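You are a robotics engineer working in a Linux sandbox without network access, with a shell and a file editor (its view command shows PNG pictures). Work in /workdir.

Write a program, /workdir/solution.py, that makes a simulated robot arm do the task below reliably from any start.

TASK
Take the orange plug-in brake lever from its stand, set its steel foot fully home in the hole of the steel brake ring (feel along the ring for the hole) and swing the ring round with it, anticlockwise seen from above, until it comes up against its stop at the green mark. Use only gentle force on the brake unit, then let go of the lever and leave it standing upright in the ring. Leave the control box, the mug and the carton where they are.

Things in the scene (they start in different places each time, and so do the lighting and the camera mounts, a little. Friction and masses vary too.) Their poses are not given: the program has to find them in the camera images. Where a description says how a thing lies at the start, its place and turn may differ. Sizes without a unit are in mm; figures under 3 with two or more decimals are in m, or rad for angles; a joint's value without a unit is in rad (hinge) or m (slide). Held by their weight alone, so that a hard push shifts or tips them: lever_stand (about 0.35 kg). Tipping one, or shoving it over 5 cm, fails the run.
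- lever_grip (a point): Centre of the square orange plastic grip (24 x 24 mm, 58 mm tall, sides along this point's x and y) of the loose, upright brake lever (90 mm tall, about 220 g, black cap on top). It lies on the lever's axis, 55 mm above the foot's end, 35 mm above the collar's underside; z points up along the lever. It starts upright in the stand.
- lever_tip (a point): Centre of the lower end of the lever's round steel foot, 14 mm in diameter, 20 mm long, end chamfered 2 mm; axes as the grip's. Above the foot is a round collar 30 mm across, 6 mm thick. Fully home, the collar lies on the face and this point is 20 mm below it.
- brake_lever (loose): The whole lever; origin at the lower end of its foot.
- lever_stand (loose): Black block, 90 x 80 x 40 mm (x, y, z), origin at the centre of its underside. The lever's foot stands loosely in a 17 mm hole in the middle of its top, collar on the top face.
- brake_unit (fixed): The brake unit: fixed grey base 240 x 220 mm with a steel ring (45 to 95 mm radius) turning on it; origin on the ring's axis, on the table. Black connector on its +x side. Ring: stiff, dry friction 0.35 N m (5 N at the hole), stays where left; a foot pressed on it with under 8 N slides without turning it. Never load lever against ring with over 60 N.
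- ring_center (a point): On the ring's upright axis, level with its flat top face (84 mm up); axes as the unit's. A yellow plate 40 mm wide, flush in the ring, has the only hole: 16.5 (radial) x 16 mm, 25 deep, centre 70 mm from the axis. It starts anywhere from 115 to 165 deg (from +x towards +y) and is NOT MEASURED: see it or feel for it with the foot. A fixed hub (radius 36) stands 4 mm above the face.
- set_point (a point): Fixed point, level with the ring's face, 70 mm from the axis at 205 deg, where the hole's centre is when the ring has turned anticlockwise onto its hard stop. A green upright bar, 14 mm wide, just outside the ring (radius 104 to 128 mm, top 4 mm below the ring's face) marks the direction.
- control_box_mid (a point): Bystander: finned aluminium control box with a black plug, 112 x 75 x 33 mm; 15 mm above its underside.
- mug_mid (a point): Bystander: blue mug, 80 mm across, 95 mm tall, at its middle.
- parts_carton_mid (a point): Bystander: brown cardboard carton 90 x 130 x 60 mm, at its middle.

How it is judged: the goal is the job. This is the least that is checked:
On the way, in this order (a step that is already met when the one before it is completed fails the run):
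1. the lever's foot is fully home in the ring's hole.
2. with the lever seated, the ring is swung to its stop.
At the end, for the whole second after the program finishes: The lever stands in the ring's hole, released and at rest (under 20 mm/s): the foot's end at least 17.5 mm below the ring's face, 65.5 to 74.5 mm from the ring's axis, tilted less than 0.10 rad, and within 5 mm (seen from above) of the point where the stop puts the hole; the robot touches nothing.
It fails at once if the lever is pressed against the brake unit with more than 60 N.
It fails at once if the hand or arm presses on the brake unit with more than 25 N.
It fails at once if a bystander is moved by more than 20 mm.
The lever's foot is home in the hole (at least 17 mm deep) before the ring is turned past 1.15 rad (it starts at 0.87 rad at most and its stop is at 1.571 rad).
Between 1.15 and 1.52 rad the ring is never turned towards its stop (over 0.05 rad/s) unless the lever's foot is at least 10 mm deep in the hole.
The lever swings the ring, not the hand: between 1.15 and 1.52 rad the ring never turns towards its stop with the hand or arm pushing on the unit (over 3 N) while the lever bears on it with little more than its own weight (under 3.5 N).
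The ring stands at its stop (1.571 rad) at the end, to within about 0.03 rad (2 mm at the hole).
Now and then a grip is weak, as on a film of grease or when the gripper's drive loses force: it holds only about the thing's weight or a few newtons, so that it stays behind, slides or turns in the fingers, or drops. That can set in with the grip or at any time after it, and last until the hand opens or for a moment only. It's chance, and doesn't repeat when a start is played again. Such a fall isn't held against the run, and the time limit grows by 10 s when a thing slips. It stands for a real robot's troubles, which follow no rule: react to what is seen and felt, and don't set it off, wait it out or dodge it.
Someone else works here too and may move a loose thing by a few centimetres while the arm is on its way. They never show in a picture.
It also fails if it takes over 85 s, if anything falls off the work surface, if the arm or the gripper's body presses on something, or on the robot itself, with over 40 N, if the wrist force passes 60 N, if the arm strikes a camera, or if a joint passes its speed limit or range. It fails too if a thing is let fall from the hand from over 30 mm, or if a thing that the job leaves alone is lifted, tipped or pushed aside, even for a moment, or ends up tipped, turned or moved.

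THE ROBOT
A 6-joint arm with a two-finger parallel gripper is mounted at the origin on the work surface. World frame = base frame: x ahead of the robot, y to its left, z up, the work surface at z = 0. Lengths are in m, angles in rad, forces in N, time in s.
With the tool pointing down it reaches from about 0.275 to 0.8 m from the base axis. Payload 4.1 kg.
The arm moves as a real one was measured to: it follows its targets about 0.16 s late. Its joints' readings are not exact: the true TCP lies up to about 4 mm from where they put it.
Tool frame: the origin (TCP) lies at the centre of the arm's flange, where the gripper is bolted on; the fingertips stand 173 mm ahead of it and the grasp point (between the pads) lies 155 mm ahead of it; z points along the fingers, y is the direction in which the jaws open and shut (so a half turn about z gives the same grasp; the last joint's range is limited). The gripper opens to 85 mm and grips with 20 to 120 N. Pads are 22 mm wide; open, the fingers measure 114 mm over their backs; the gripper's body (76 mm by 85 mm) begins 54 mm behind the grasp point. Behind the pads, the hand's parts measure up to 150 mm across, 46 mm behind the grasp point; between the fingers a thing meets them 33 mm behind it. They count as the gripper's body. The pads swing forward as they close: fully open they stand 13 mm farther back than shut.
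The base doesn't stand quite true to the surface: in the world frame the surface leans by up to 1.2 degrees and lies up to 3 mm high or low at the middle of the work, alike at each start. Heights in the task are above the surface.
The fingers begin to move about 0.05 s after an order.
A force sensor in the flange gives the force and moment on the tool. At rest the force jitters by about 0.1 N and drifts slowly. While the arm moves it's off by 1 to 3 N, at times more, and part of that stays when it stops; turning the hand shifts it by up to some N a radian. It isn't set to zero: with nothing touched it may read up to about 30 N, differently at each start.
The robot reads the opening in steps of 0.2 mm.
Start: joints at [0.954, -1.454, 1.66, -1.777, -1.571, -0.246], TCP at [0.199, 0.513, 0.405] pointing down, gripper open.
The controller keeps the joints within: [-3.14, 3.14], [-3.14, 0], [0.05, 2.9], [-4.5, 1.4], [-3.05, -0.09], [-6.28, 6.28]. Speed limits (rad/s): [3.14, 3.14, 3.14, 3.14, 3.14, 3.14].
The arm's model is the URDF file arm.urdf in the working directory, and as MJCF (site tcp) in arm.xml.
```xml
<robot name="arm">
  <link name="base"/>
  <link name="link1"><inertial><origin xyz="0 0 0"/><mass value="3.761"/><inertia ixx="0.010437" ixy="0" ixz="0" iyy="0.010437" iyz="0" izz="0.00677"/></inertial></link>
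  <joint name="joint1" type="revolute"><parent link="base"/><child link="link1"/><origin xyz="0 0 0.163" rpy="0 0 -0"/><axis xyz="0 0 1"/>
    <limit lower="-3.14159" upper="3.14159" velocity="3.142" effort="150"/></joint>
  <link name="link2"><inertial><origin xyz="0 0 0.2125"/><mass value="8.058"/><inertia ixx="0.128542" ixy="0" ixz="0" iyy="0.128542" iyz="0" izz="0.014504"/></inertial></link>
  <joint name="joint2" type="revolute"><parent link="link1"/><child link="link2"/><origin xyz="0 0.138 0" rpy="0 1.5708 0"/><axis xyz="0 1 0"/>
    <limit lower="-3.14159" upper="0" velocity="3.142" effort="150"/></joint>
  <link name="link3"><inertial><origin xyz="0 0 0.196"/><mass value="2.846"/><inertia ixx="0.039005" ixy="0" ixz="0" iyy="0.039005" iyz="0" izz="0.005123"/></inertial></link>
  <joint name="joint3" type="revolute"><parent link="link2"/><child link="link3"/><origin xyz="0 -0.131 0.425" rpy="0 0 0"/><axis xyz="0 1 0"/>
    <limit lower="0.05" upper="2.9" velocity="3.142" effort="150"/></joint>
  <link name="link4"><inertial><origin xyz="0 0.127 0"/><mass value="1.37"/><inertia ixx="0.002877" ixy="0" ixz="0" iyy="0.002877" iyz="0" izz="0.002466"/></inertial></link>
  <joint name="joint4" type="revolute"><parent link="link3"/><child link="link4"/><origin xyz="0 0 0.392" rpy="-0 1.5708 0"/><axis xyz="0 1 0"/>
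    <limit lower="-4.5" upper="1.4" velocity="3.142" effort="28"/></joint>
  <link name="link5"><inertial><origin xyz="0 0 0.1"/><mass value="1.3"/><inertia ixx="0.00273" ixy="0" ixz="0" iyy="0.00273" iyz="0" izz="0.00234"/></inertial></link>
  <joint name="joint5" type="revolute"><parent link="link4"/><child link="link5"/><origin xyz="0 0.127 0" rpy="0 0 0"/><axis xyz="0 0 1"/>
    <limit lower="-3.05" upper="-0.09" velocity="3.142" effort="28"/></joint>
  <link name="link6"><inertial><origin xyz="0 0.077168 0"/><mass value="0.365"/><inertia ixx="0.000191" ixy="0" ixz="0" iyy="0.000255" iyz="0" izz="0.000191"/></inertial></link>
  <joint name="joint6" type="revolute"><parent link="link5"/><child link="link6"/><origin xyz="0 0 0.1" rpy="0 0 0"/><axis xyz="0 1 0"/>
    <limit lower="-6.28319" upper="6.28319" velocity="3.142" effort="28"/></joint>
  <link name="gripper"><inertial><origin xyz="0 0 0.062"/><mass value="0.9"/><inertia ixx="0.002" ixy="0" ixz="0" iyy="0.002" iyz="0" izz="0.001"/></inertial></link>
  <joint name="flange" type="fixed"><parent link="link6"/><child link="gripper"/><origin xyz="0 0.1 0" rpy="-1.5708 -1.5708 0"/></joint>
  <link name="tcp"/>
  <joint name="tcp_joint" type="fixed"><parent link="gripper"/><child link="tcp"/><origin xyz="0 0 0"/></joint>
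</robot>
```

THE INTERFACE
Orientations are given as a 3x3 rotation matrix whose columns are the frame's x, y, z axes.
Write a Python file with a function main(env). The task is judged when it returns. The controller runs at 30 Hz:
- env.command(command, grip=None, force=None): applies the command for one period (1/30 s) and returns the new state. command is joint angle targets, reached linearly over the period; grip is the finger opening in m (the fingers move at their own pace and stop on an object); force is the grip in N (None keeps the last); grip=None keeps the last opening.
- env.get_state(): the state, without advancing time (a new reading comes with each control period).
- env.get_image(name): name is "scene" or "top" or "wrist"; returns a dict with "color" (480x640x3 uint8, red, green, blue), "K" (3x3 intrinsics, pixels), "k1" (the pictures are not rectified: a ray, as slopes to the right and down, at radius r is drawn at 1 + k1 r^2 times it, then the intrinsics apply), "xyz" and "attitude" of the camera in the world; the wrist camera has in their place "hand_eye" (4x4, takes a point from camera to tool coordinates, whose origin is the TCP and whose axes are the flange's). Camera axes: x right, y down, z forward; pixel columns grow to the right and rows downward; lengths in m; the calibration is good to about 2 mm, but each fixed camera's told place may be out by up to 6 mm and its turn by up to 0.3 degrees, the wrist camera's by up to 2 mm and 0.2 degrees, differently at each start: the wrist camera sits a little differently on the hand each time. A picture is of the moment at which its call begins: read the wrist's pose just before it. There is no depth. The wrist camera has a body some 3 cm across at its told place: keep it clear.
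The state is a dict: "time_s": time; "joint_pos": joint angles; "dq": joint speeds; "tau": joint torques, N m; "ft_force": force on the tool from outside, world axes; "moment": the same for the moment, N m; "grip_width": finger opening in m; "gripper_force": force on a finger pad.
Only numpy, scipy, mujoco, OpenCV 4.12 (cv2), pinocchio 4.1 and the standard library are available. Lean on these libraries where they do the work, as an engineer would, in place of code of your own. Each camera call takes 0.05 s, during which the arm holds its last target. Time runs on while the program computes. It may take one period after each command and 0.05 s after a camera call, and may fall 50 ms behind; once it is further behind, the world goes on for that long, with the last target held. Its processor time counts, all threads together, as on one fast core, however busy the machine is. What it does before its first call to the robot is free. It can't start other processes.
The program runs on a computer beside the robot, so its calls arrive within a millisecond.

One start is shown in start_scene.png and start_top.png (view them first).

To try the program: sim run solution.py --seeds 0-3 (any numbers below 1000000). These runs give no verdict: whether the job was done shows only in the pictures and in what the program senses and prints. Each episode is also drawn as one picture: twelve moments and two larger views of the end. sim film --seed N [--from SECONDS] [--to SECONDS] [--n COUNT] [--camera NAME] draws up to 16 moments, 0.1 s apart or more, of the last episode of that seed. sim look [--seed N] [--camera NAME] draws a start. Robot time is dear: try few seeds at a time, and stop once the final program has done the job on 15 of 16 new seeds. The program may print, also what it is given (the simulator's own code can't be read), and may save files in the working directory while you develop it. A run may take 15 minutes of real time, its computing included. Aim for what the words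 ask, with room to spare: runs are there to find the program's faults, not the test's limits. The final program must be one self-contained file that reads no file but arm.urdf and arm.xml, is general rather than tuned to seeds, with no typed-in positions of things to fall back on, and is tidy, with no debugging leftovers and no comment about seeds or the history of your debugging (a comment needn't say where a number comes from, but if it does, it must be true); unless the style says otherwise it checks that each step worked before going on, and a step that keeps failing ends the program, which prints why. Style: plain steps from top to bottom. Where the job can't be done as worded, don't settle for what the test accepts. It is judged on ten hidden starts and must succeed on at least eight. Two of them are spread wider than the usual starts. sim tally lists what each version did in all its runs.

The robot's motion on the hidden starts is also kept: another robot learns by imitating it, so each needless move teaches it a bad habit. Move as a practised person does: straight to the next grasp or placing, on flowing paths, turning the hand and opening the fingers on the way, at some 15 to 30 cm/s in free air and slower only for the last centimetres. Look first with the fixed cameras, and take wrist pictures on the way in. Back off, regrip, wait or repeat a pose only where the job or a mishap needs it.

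View /workdir/start_scene.png

View /workdir/start_top.png

```bash
cd /workdir; ls -la; cat arm.xml; sim --help; sim run --help; nproc; python3 -V
```

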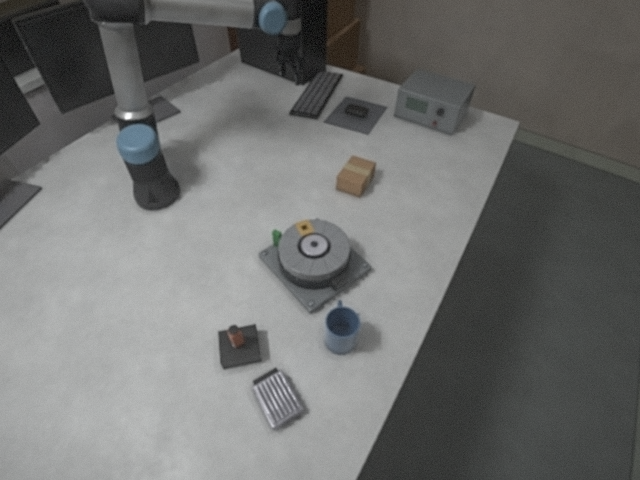

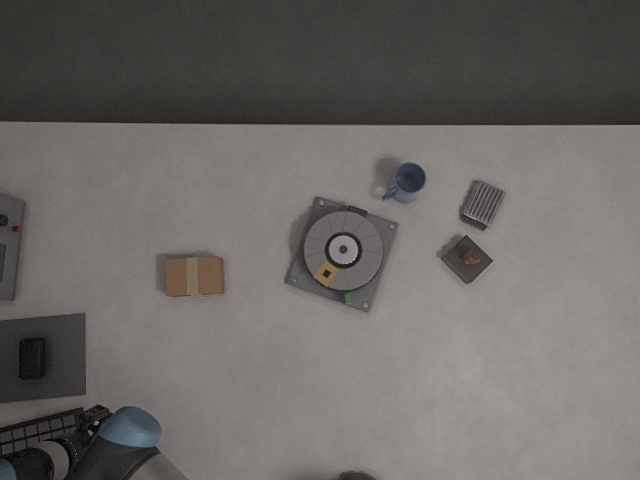

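```text
total 768
drwxr-xr-x  3 agent agent   4096 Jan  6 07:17 .
drwxr-xr-x 23 root  root    4096 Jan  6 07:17 ..
-rw-r--r--  1 agent agent   2848 Jan  1  1970 arm.urdf
-rw-r--r--  1 agent agent   1903 Jan  1  1970 arm.xml
drwxr-xr-x  2 agent agent   4096 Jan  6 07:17 pics
-rw-r--r--  1 agent agent 407750 Jan  1  1970 start_scene.png
-rw-r--r--  1 agent agent 353970 Jan  1  1970 start_top.png
<mujoco model="arm">
  <compiler angle="radian" eulerseq="XYZ"/>
  <worldbody>
    <body name="link1" pos="0 0 0.163" euler="0 0 -0">
      <joint name="joint1" axis="0 0 1" range="-3.14159 3.14159" armature="2.92"/>
      <inertial pos="0 0 0" mass="3.761" fullinertia="0.010437 0.010437 0.00677 0 0 0"/>
      <body name="link2" pos="0 0.138 0" euler="0 1.5708 0">
        <joint name="joint2" axis="0 1 0" range="-3.14159 0" armature="2.92"/>
        <inertial pos="0 0 0.2125" mass="8.058" fullinertia="0.128542 0.128542 0.014504 0 0 0"/>
        <body name="link3" pos="0 -0.131 0.425" euler="0 0 0">
          <joint name="joint3" axis="0 1 0" range="0.05 2.9" armature="2.59"/>
          <inertial pos="0 0 0.196" mass="2.846" fullinertia="0.039005 0.039005 0.005123 0 0 0"/>
          <body name="link4" pos="0 0 0.392" euler="-0 1.5708 0">
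            <joint name="joint4" axis="0 1 0" range="-4.5 1.4" armature="0.302"/>
            <inertial pos="0 0.127 0" mass="1.37" fullinertia="0.002877 0.002877 0.002466 0 0 0"/>
            <body name="link5" pos="0 0.127 0" euler="0 0 0">
              <joint name="joint5" axis="0 0 1" range="-3.05 -0.09" armature="0.297"/>
              <inertial pos="0 0 0.1" mass="1.3" fullinertia="0.00273 0.00273 0.00234 0 0 0"/>
              <body name="link6" pos="0 0 0.1" euler="0 0 0">
                <joint name="joint6" axis="0 1 0" range="-6.28319 6.28319" armature="0.292"/>
                <inertial pos="0 0.077168 0" mass="0.365" fullinertia="0.000191 0.000255 0.000191 0 0 0"/>
                <body name="gripper" pos="0 0.1 0" euler="-1.5708 -1.5708 0">
                  <inertial pos="0 0 0.062" mass="0.9" diaginertia="0.002 0.002 0.001"/>
                  <site name="tcp" pos="0 0 0"/>
                </body>
              </body>
            </body>
          </body>
        </body>
      </body>
    </body>
  </worldbody>
</mujoco>usage: sim [-h] {run,look,film,tally} ...

positional arguments:
  {run,look,film,tally}

options:
  -h, --help            show this help message and exit
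usage: sim run [-h] [--seeds SEEDS] [--film] program

positional arguments:
  program

options:
  -h, --help     show this help message and exit
  --seeds SEEDS
  --film
4
Python 3.13.15
```

```bash
cd /workdir; sim look --help; sim film --help; for s in 1 2 3 4 5 6; do sim look --seed $s --camera top; done; sim look --seed 1 --camera wrist; ls pics; sim tally
```

```text
usage: sim look [-h] [--seed SEED] [--camera CAMERA]

options:
  -h, --help       show this help message and exit
  --seed SEED
  --camera CAMERA
usage: sim film [-h] [--seed SEED] [--from START] [--to STOP] [--n N]
                [--camera CAMERA]

options:
  -h, --help       show this help message and exit
  --seed SEED
  --from START
  --to STOP
  --n N
  --camera CAMERA
picture: /workdir/pics/look_1.png
picture: /workdir/pics/look_2.png
picture: /workdir/pics/look_3.png
picture: /workdir/pics/look_4.png
picture: /workdir/pics/look_5.png
picture: /workdir/pics/look_6.png
picture: /workdir/pics/look_7.png
look_1.png
look_2.png
look_3.png
look_4.png
look_5.png
look_6.png
look_7.png
no runs yet
```

```bash
cd /workdir; python3 -c "
import cv2,numpy as np
I=[cv2.imread(f'pics/look_{i}.png') for i in range(1,8)]
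print([i.shape for i in I])
cv2.imwrite('m.png',np.vstack([np.hstack(I[0:3]),np.hstack(I[3:6])]))"
```

View /workdir/m.png

View /workdir/pics/look_7.png

```text
[(480, 640, 3), (480, 640, 3), (480, 640, 3), (480, 640, 3), (480, 640, 3), (480, 640, 3), (480, 640, 3)]
```

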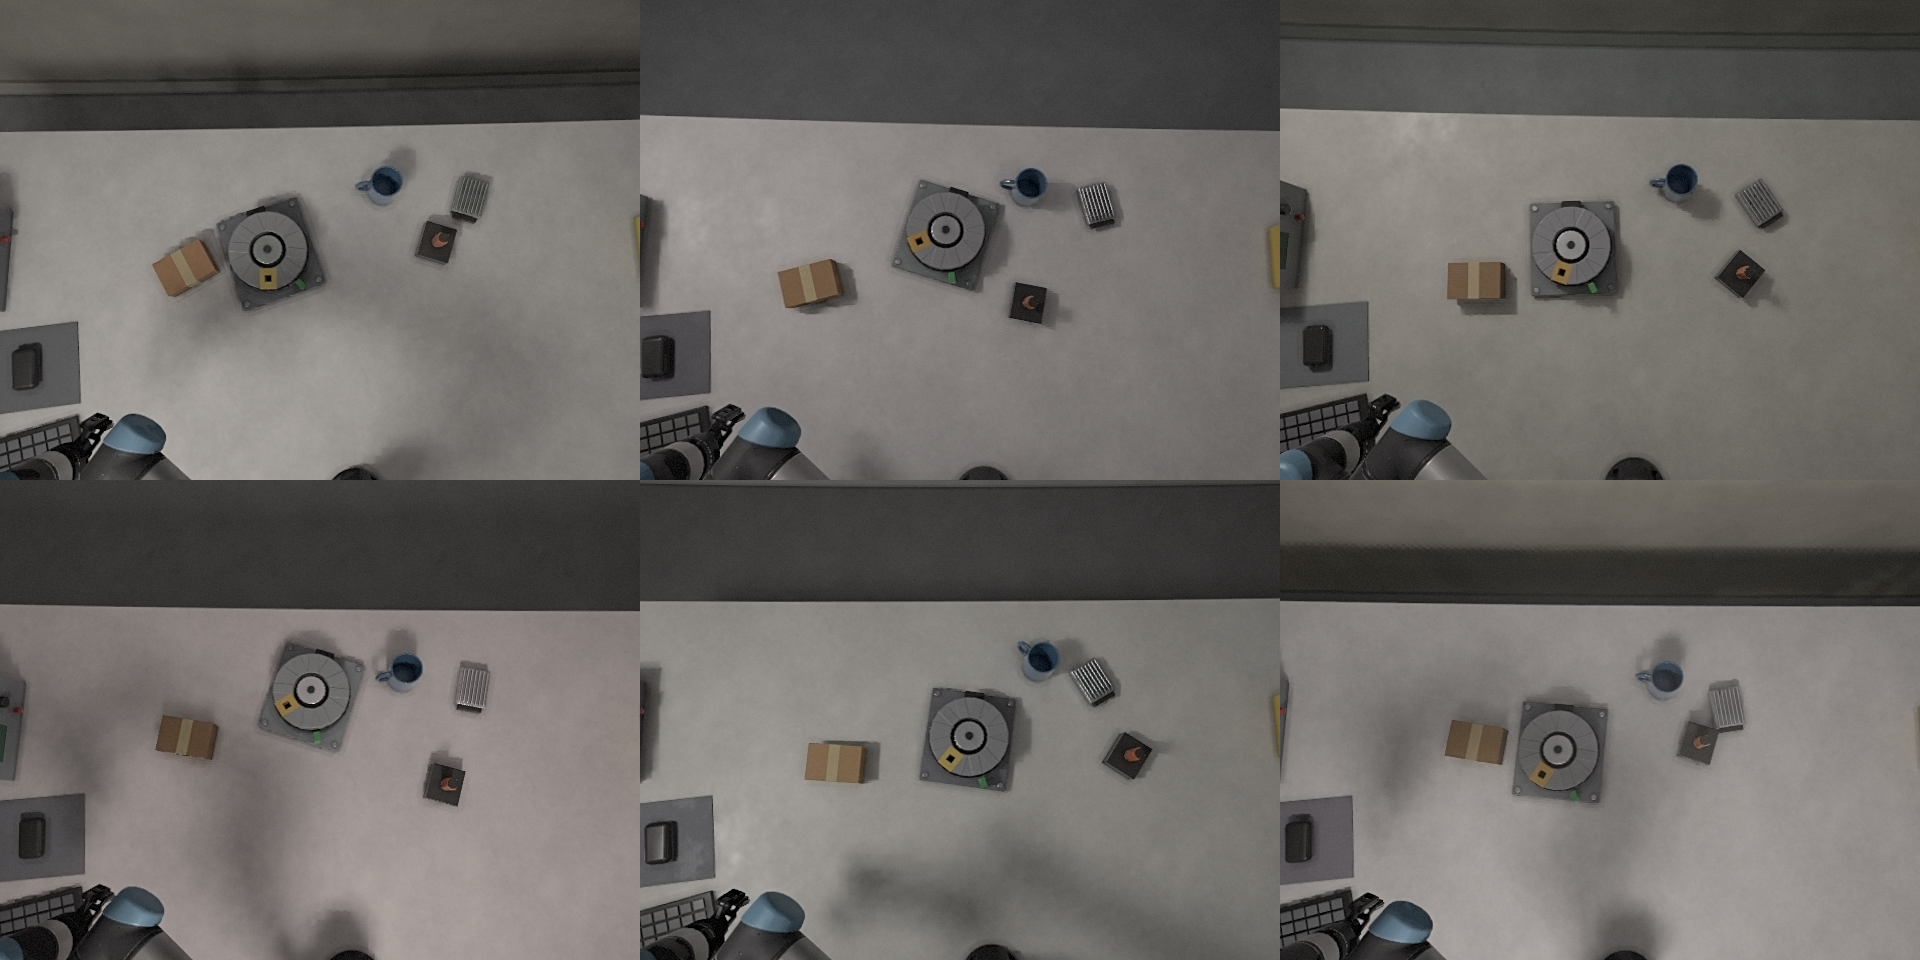

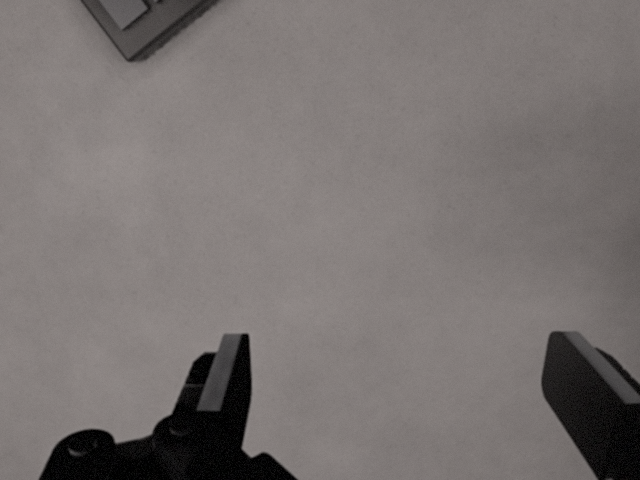

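```bash
cd /workdir; mkdir -p d; cat > probe0.py <<'E'
import numpy as np, pickle, os, time
def main(env):
    s=env.get_state(); print(s)
    o={n:env.get_image(n) for n in ('top','scene','wrist')}
    for n in o: print(n,{k:v for k,v in o[n].items() if k!='color'})
    o['s']=s
    pickle.dump(o,open('d/start_%d.pkl'%(time.time()*1000),'wb'))
E
sim run probe0.py --seeds 0-1; ls d pics
```

```text
seed 0: ran (1.45 s)
  peaks (forces smoothed over 0.04 s; joint_speed as a share of its limit): {'wrist_N': 0.02, 'joint_speed': 0.0}
  printed:
    {'time_s': 0.0, 'joint_pos': array([ 0.953892, -1.4535  ,  1.660008, -1.777296, -1.5708  , -0.24612 ]), 'dq': array([ 6.56063836e-04, -1.36179727e-04, -7.13704674e-05, -1.28047010e-03,
            1.43234900e-04, -3.91470299e-04]), 'tau': array([-1.28017288e-01, -2.81457096e+01, -2.26031268e+01, -2.51057769e+00,
           -2.33404354e-02,  5.75723503e-03]), 'ft_force': array([  9.78860158,  18.52922881, -31.01831109]), 'moment': array([ 0.46037687, -0.57542026, -0.19776359]), 'gripper_force': 0.0, 'grip_width': 0.085428}
    top {'K': array([[474.86086741,   0.        , 323.04686147],
           [  0.        , 474.86086741, 243.39488681],
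           [  0.        ,   0.        ,   1.        ]]), 'k1': 0.03341051311274528, 'xyz': array([0.45598462, 0.04820526, 1.21034682]), 'attitude': array([[-0.00733603, -0.99022488,  0.13928698],
           [-0.99992402,  0.00864412,  0.00878868],
           [-0.00990678, -0.13921192, -0.99021306]])}
    scene {'K': array([[367.01279972,   0.        , 319.0797733 ],
           [  0.        , 367.01279972, 232.85601694],
           [  0.        ,   0.        ,   1.        ]]), 'k1': -0.06748131819312853, 'xyz': array([ 0.90822984, -0.50146086,  0.85874556]), 'attitude': array([[ 0.88085842,  0.36591664, -0.30032227],
           [ 0.47337183, -0.67719658,  0.5633151 ],
           [ 0.00274916, -0.63836495, -0.76972893]])}
    wrist {'K': array([[518.35736611,   0.        , 318.07494571],
           [  0.        , 518.35736611, 234.26355797],
           [  0.        ,   0.        ,   1.        ]]), 'k1': -0.10178283833127816, 'hand_eye': array([[-1.62110892e-04, -9.51143809e-01, -3.08748163e-01,
             7.95565800e-02],
           [ 9.99999986e-01, -1.69057721e-04, -4.25163622e-06,
            -2.50651562e-02],
           [-4.81523435e-05, -3.08748160e-01,  9.51143823e-01,
             3.02574665e-02],
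           [ 0.00000000e+00,  0.00000000e+00,  0.00000000e+00,
             1.00000000e+00]])}
seed 1: ran (1.45 s)
  peaks (forces smoothed over 0.04 s; joint_speed as a share of its limit): {'wrist_N': 0.02, 'joint_speed': 0.0}
  printed:
    {'time_s': 0.0, 'joint_pos': array([ 0.953904, -1.4535  ,  1.659996, -1.777308, -1.5708  , -0.246096]), 'dq': array([ 6.03619689e-05,  2.83748544e-04,  5.56824715e-05, -9.57801125e-04,
            1.80088725e-03,  3.60168656e-04]), 'tau': array([-1.24876468e-01, -2.81647021e+01, -2.25959583e+01, -2.50842676e+00,
           -7.33551871e-03,  1.34513836e-02]), 'ft_force': array([  2.68071886, -17.86727307,  -8.00396324]), 'moment': array([-0.19234367,  0.07124662, -0.21349543]), 'gripper_force': 0.0, 'grip_width': 0.085428}
    top {'K': array([[474.86086741,   0.        , 323.04686147],
           [  0.        , 474.86086741, 243.39488681],
           [  0.        ,   0.        ,   1.        ]]), 'k1': 0.03341051311274528, 'xyz': array([0.43854923, 0.05852839, 1.23158776]), 'attitude': array([[-0.01999848, -0.98876864,  0.14811019],
           [-0.99967941,  0.02207632,  0.01239826],
           [-0.01552874, -0.14781476, -0.98889315]])}
    scene {'K': array([[367.01279972,   0.        , 319.0797733 ],
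           [  0.        , 367.01279972, 232.85601694],
           [  0.        ,   0.        ,   1.        ]]), 'k1': -0.06748131819312853, 'xyz': array([ 0.91089468, -0.52242058,  0.82011203]), 'attitude': array([[ 0.8861034 ,  0.34898636, -0.30500702],
           [ 0.46339754, -0.65409616,  0.59784691],
           [ 0.0091365 , -0.67109369, -0.74131625]])}
    wrist {'K': array([[518.35736611,   0.        , 318.07494571],
           [  0.        , 518.35736611, 234.26355797],
           [  0.        ,   0.        ,   1.        ]]), 'k1': -0.10178283833127816, 'hand_eye': array([[-1.62110892e-04, -9.51143809e-01, -3.08748163e-01,
             7.95565270e-02],
           [ 9.99999986e-01, -1.69057721e-04, -4.25163622e-06,
            -2.50640154e-02],
           [-4.81523435e-05, -3.08748160e-01,  9.51143823e-01,
             3.02564695e-02],
           [ 0.00000000e+00,  0.00000000e+00,  0.00000000e+00,
             1.00000000e+00]])}
2 run
d:
start_1799219935614.pkl
start_1799219937110.pkl

pics:
look_1.png
look_2.png
look_3.png
look_4.png
look_5.png
look_6.png
look_7.png
```

```bash
cd /workdir; cat > lib.py <<'E'
import numpy as np, cv2, mujoco
from scipy.spatial.transform import Rotation as Rot
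M=mujoco.MjModel.from_xml_path('arm.xml'); D=mujoco.MjData(M)
def fk(q):
    D.qpos[:]=q; mujoco.mj_kinematics(M,D); return D.site_xpos[0].copy(), D.site_xmat[0].reshape(3,3).copy()
def ik(p,R,q):
    q=np.array(q); J=np.zeros((6,6))
    for _ in range(30):
        p0,R0=fk(q); e=np.r_[p-p0,Rot.from_matrix(R@R0.T).as_rotvec()]
        if np.abs(e).max()<1e-6: break
        mujoco.mj_comPos(M,D); mujoco.mj_jacSite(M,D,J[:3],J[3:],0); q+=np.linalg.solve(J,e)
    return q
def down(y): return np.array([[np.cos(y),np.sin(y),0],[np.sin(y),-np.cos(y),0],[0,0,-1.]])
def ray(im,uv):
    n=cv2.undistortPoints(np.array(uv,float).reshape(-1,1,2),im['K'],np.array([im['k1'],0,0,0])).reshape(-1,2)
    return np.c_[n,np.ones(len(n))]@im['attitude'].T
def onplane(im,uv,z):
    r=ray(im,uv); return im['xyz']+r*((z-im['xyz'][2])/r[:,2])[:,None]
E
python3 -c "
from lib import *
import pickle,glob
print(fk([0.954, -1.454, 1.66, -1.777, -1.571, -0.246]))
ims=[]
for f in sorted(glob.glob('d/start*')):
    o=pickle.load(open(f,'rb'))
    t=o['top']['color'][150:330,250:520]; s=o['scene']['color'][200:380,170:440]
    ims.append(np.hstack([t,s]))
    print(onplane(o['top'],[[343,249],[468,257]],.084), onplane(o['top'],[[267,249],[440,239]],.084))
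cv2.imwrite('m.png',cv2.resize(np.vstack(ims)[...,::-1],None,fx=3.4,fy=3.4,interpolation=cv2.INTER_CUBIC))
"
```

View /workdir/m.png

```text
(array([0.19915794, 0.51249512, 0.40494047]), array([[ 3.62354330e-01,  9.32040374e-01,  2.83127364e-04],
       [ 9.32040407e-01, -3.62354355e-01,  4.10101453e-05],
       [ 1.40815545e-04,  2.49025940e-04, -9.99999959e-01]]))
[[ 0.59552886  0.02455777  0.084     ]
 [ 0.56940868 -0.27634687  0.084     ]] [[ 0.5996422   0.21009259  0.084     ]
 [ 0.61488453 -0.21179522  0.084     ]]
[[ 0.6004752   0.01060747  0.084     ]
 [ 0.57884337 -0.285276    0.084     ]] [[ 0.60204626  0.19243035  0.084     ]
 [ 0.62257985 -0.22113861  0.084     ]]
```

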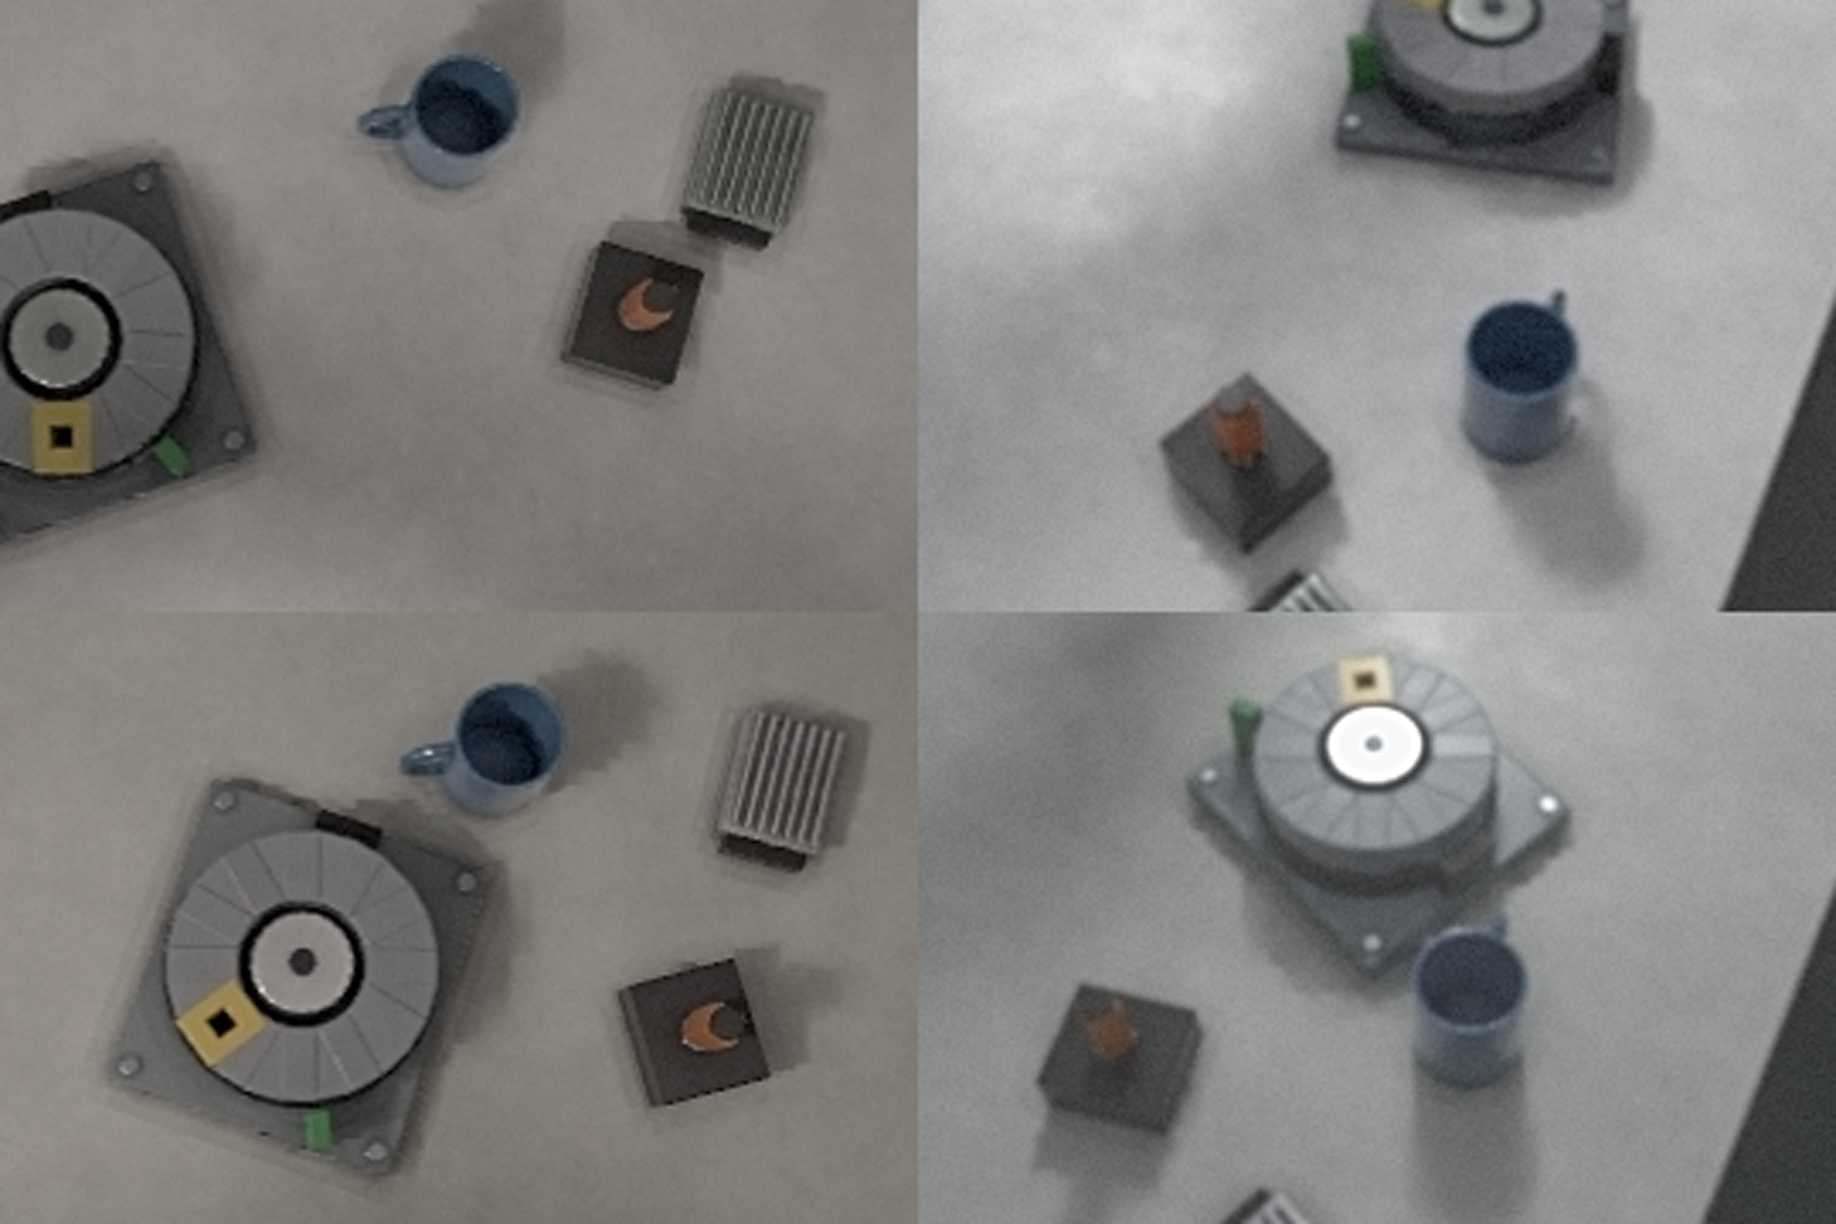

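```bash
cd /workdir; cat > t1.py <<'E'
from lib import *
I=[cv2.imread(f'pics/look_{i}.png')[...,::-1] for i in range(1,7)]+[cv2.imread('start_top.png')[...,::-1]]
for im in I:
    f=cv2.GaussianBlur(im,(0,0),.7).astype(np.float32)
    w=np.median(f[200:400:4,100:540:4].reshape(-1,3),0); f=f/w*128
    hsv=cv2.cvtColor(f,cv2.COLOR_RGB2HSV)
    m=((hsv[...,1]>.3)&(hsv[...,2]>40)&((hsv[...,0]<170)|(hsv[...,0]>340))).astype(np.uint8)
    n,l,st,c=cv2.connectedComponentsWithStats(m)
    print(w)
    for i in range(1,n):
        if st[i,4]>25 and 100<c[i,0]<560 and c[i,1]>130: print('  ',c[i].round(),st[i,4],np.percentile(hsv[l==i],[10,50,90],axis=0).T.round(2).tolist())
E
python3 t1.py
```

```text
[132. 129. 125.]
   [439. 241.] 125 [[16.12, 17.09, 18.21], [0.32, 0.37, 0.44], [57.21, 95.03, 116.95]]
   [199. 260.] 896 [[26.01, 26.97, 28.94], [0.34, 0.39, 0.4], [78.55, 112.48, 117.33]]
   [171. 276.] 757 [[26.11, 27.04, 29.36], [0.33, 0.39, 0.4], [102.79, 112.48, 118.3]]
   [267. 278.] 316 [[45.27, 46.24, 47.0], [0.33, 0.42, 0.48], [68.36, 109.58, 114.42]]
   [301. 283.] 32 [[127.19, 128.39, 130.54], [0.3, 0.33, 0.36], [67.57, 75.41, 76.4]]
[127. 122. 121.]
   [279. 241.] 313 [[37.04, 38.29, 39.03], [0.34, 0.44, 0.5], [75.59, 123.97, 131.02]]
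   [186. 280.] 975 [[29.88, 31.31, 32.85], [0.34, 0.38, 0.39], [67.53, 111.87, 113.89]]
   [153. 288.] 737 [[30.59, 30.71, 32.82], [0.34, 0.38, 0.39], [108.85, 113.89, 115.91]]
   [312. 276.] 53 [[127.07, 128.25, 130.35], [0.31, 0.35, 0.39], [55.4, 96.52, 101.77]]
   [387. 303.] 66 [[17.21, 19.41, 20.92], [0.31, 0.34, 0.41], [43.84, 69.04, 98.27]]
[121. 117. 111.]
   [281. 272.] 307 [[35.6, 37.03, 37.89], [0.34, 0.41, 0.5], [73.2, 138.58, 144.93]]
   [212. 280.] 764 [[27.32, 28.87, 30.37], [0.31, 0.33, 0.4], [50.78, 111.07, 113.19]]
   [179. 281.] 494 [[27.07, 28.1, 29.98], [0.3, 0.32, 0.33], [111.07, 113.19, 115.31]]
   [462. 272.] 135 [[13.93, 16.47, 18.05], [0.31, 0.38, 0.48], [43.37, 67.7, 124.4]]
   [312. 287.] 42 [[131.3, 132.26, 133.67], [0.3, 0.32, 0.36], [65.2, 106.12, 109.4]]
[143. 134. 131.]
   [286. 225.] 293 [[41.91, 43.74, 44.66], [0.34, 0.41, 0.47], [68.21, 120.84, 126.21]]
   [169. 254.] 641 [[30.23, 32.14, 34.24], [0.33, 0.37, 0.38], [70.71, 74.29, 76.98]]
   [201. 259.] 841 [[29.76, 31.31, 33.19], [0.34, 0.37, 0.38], [62.66, 76.08, 77.87]]
   [316. 255.] 46 [[129.81, 131.65, 134.23], [0.31, 0.35, 0.39], [74.99, 96.96, 99.34]]
   [445. 303.] 77 [[14.74, 16.7, 18.42], [0.32, 0.42, 0.53], [52.45, 72.5, 90.76]]
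[130. 127. 123.]
   [177. 282.] 626 [[30.96, 31.67, 32.47], [0.32, 0.35, 0.36], [120.12, 122.09, 124.06]]
   [211. 284.] 864 [[30.99, 31.84, 33.21], [0.33, 0.36, 0.38], [72.86, 120.12, 122.09]]
   [310. 278.] 314 [[45.33, 46.71, 47.48], [0.33, 0.41, 0.46], [75.82, 132.92, 136.86]]
   [492. 275.] 161 [[13.38, 15.46, 17.36], [0.33, 0.45, 0.55], [46.28, 88.62, 109.29]]
   [343. 302.] 40 [[128.83, 130.6, 132.67], [0.31, 0.34, 0.38], [71.46, 95.75, 98.77]]
[138. 134. 131.]
   [179. 259.] 627 [[30.29, 31.32, 33.24], [0.32, 0.34, 0.35], [78.84, 83.48, 87.19]]
   [209. 264.] 669 [[30.34, 31.32, 32.42], [0.31, 0.34, 0.35], [86.26, 89.04, 94.61]]
   [418. 262.] 36 [[16.97, 17.76, 18.81], [0.31, 0.33, 0.37], [83.48, 99.71, 105.74]]
   [262. 294.] 305 [[38.05, 39.15, 40.07], [0.33, 0.39, 0.44], [69.57, 110.38, 115.94]]
[133. 128. 125.]
   [469. 258.] 38 [[12.95, 13.85, 15.11], [0.3, 0.32, 0.36], [76.42, 85.17, 98.45]]
   [208. 275.] 752 [[27.32, 28.18, 29.63], [0.32, 0.35, 0.36], [105.86, 108.75, 109.71]]
   [176. 277.] 665 [[28.0, 28.86, 30.42], [0.32, 0.36, 0.37], [103.94, 105.86, 107.79]]
   [326. 273.] 326 [[35.15, 37.04, 37.88], [0.33, 0.38, 0.44], [59.19, 125.59, 129.92]]
```

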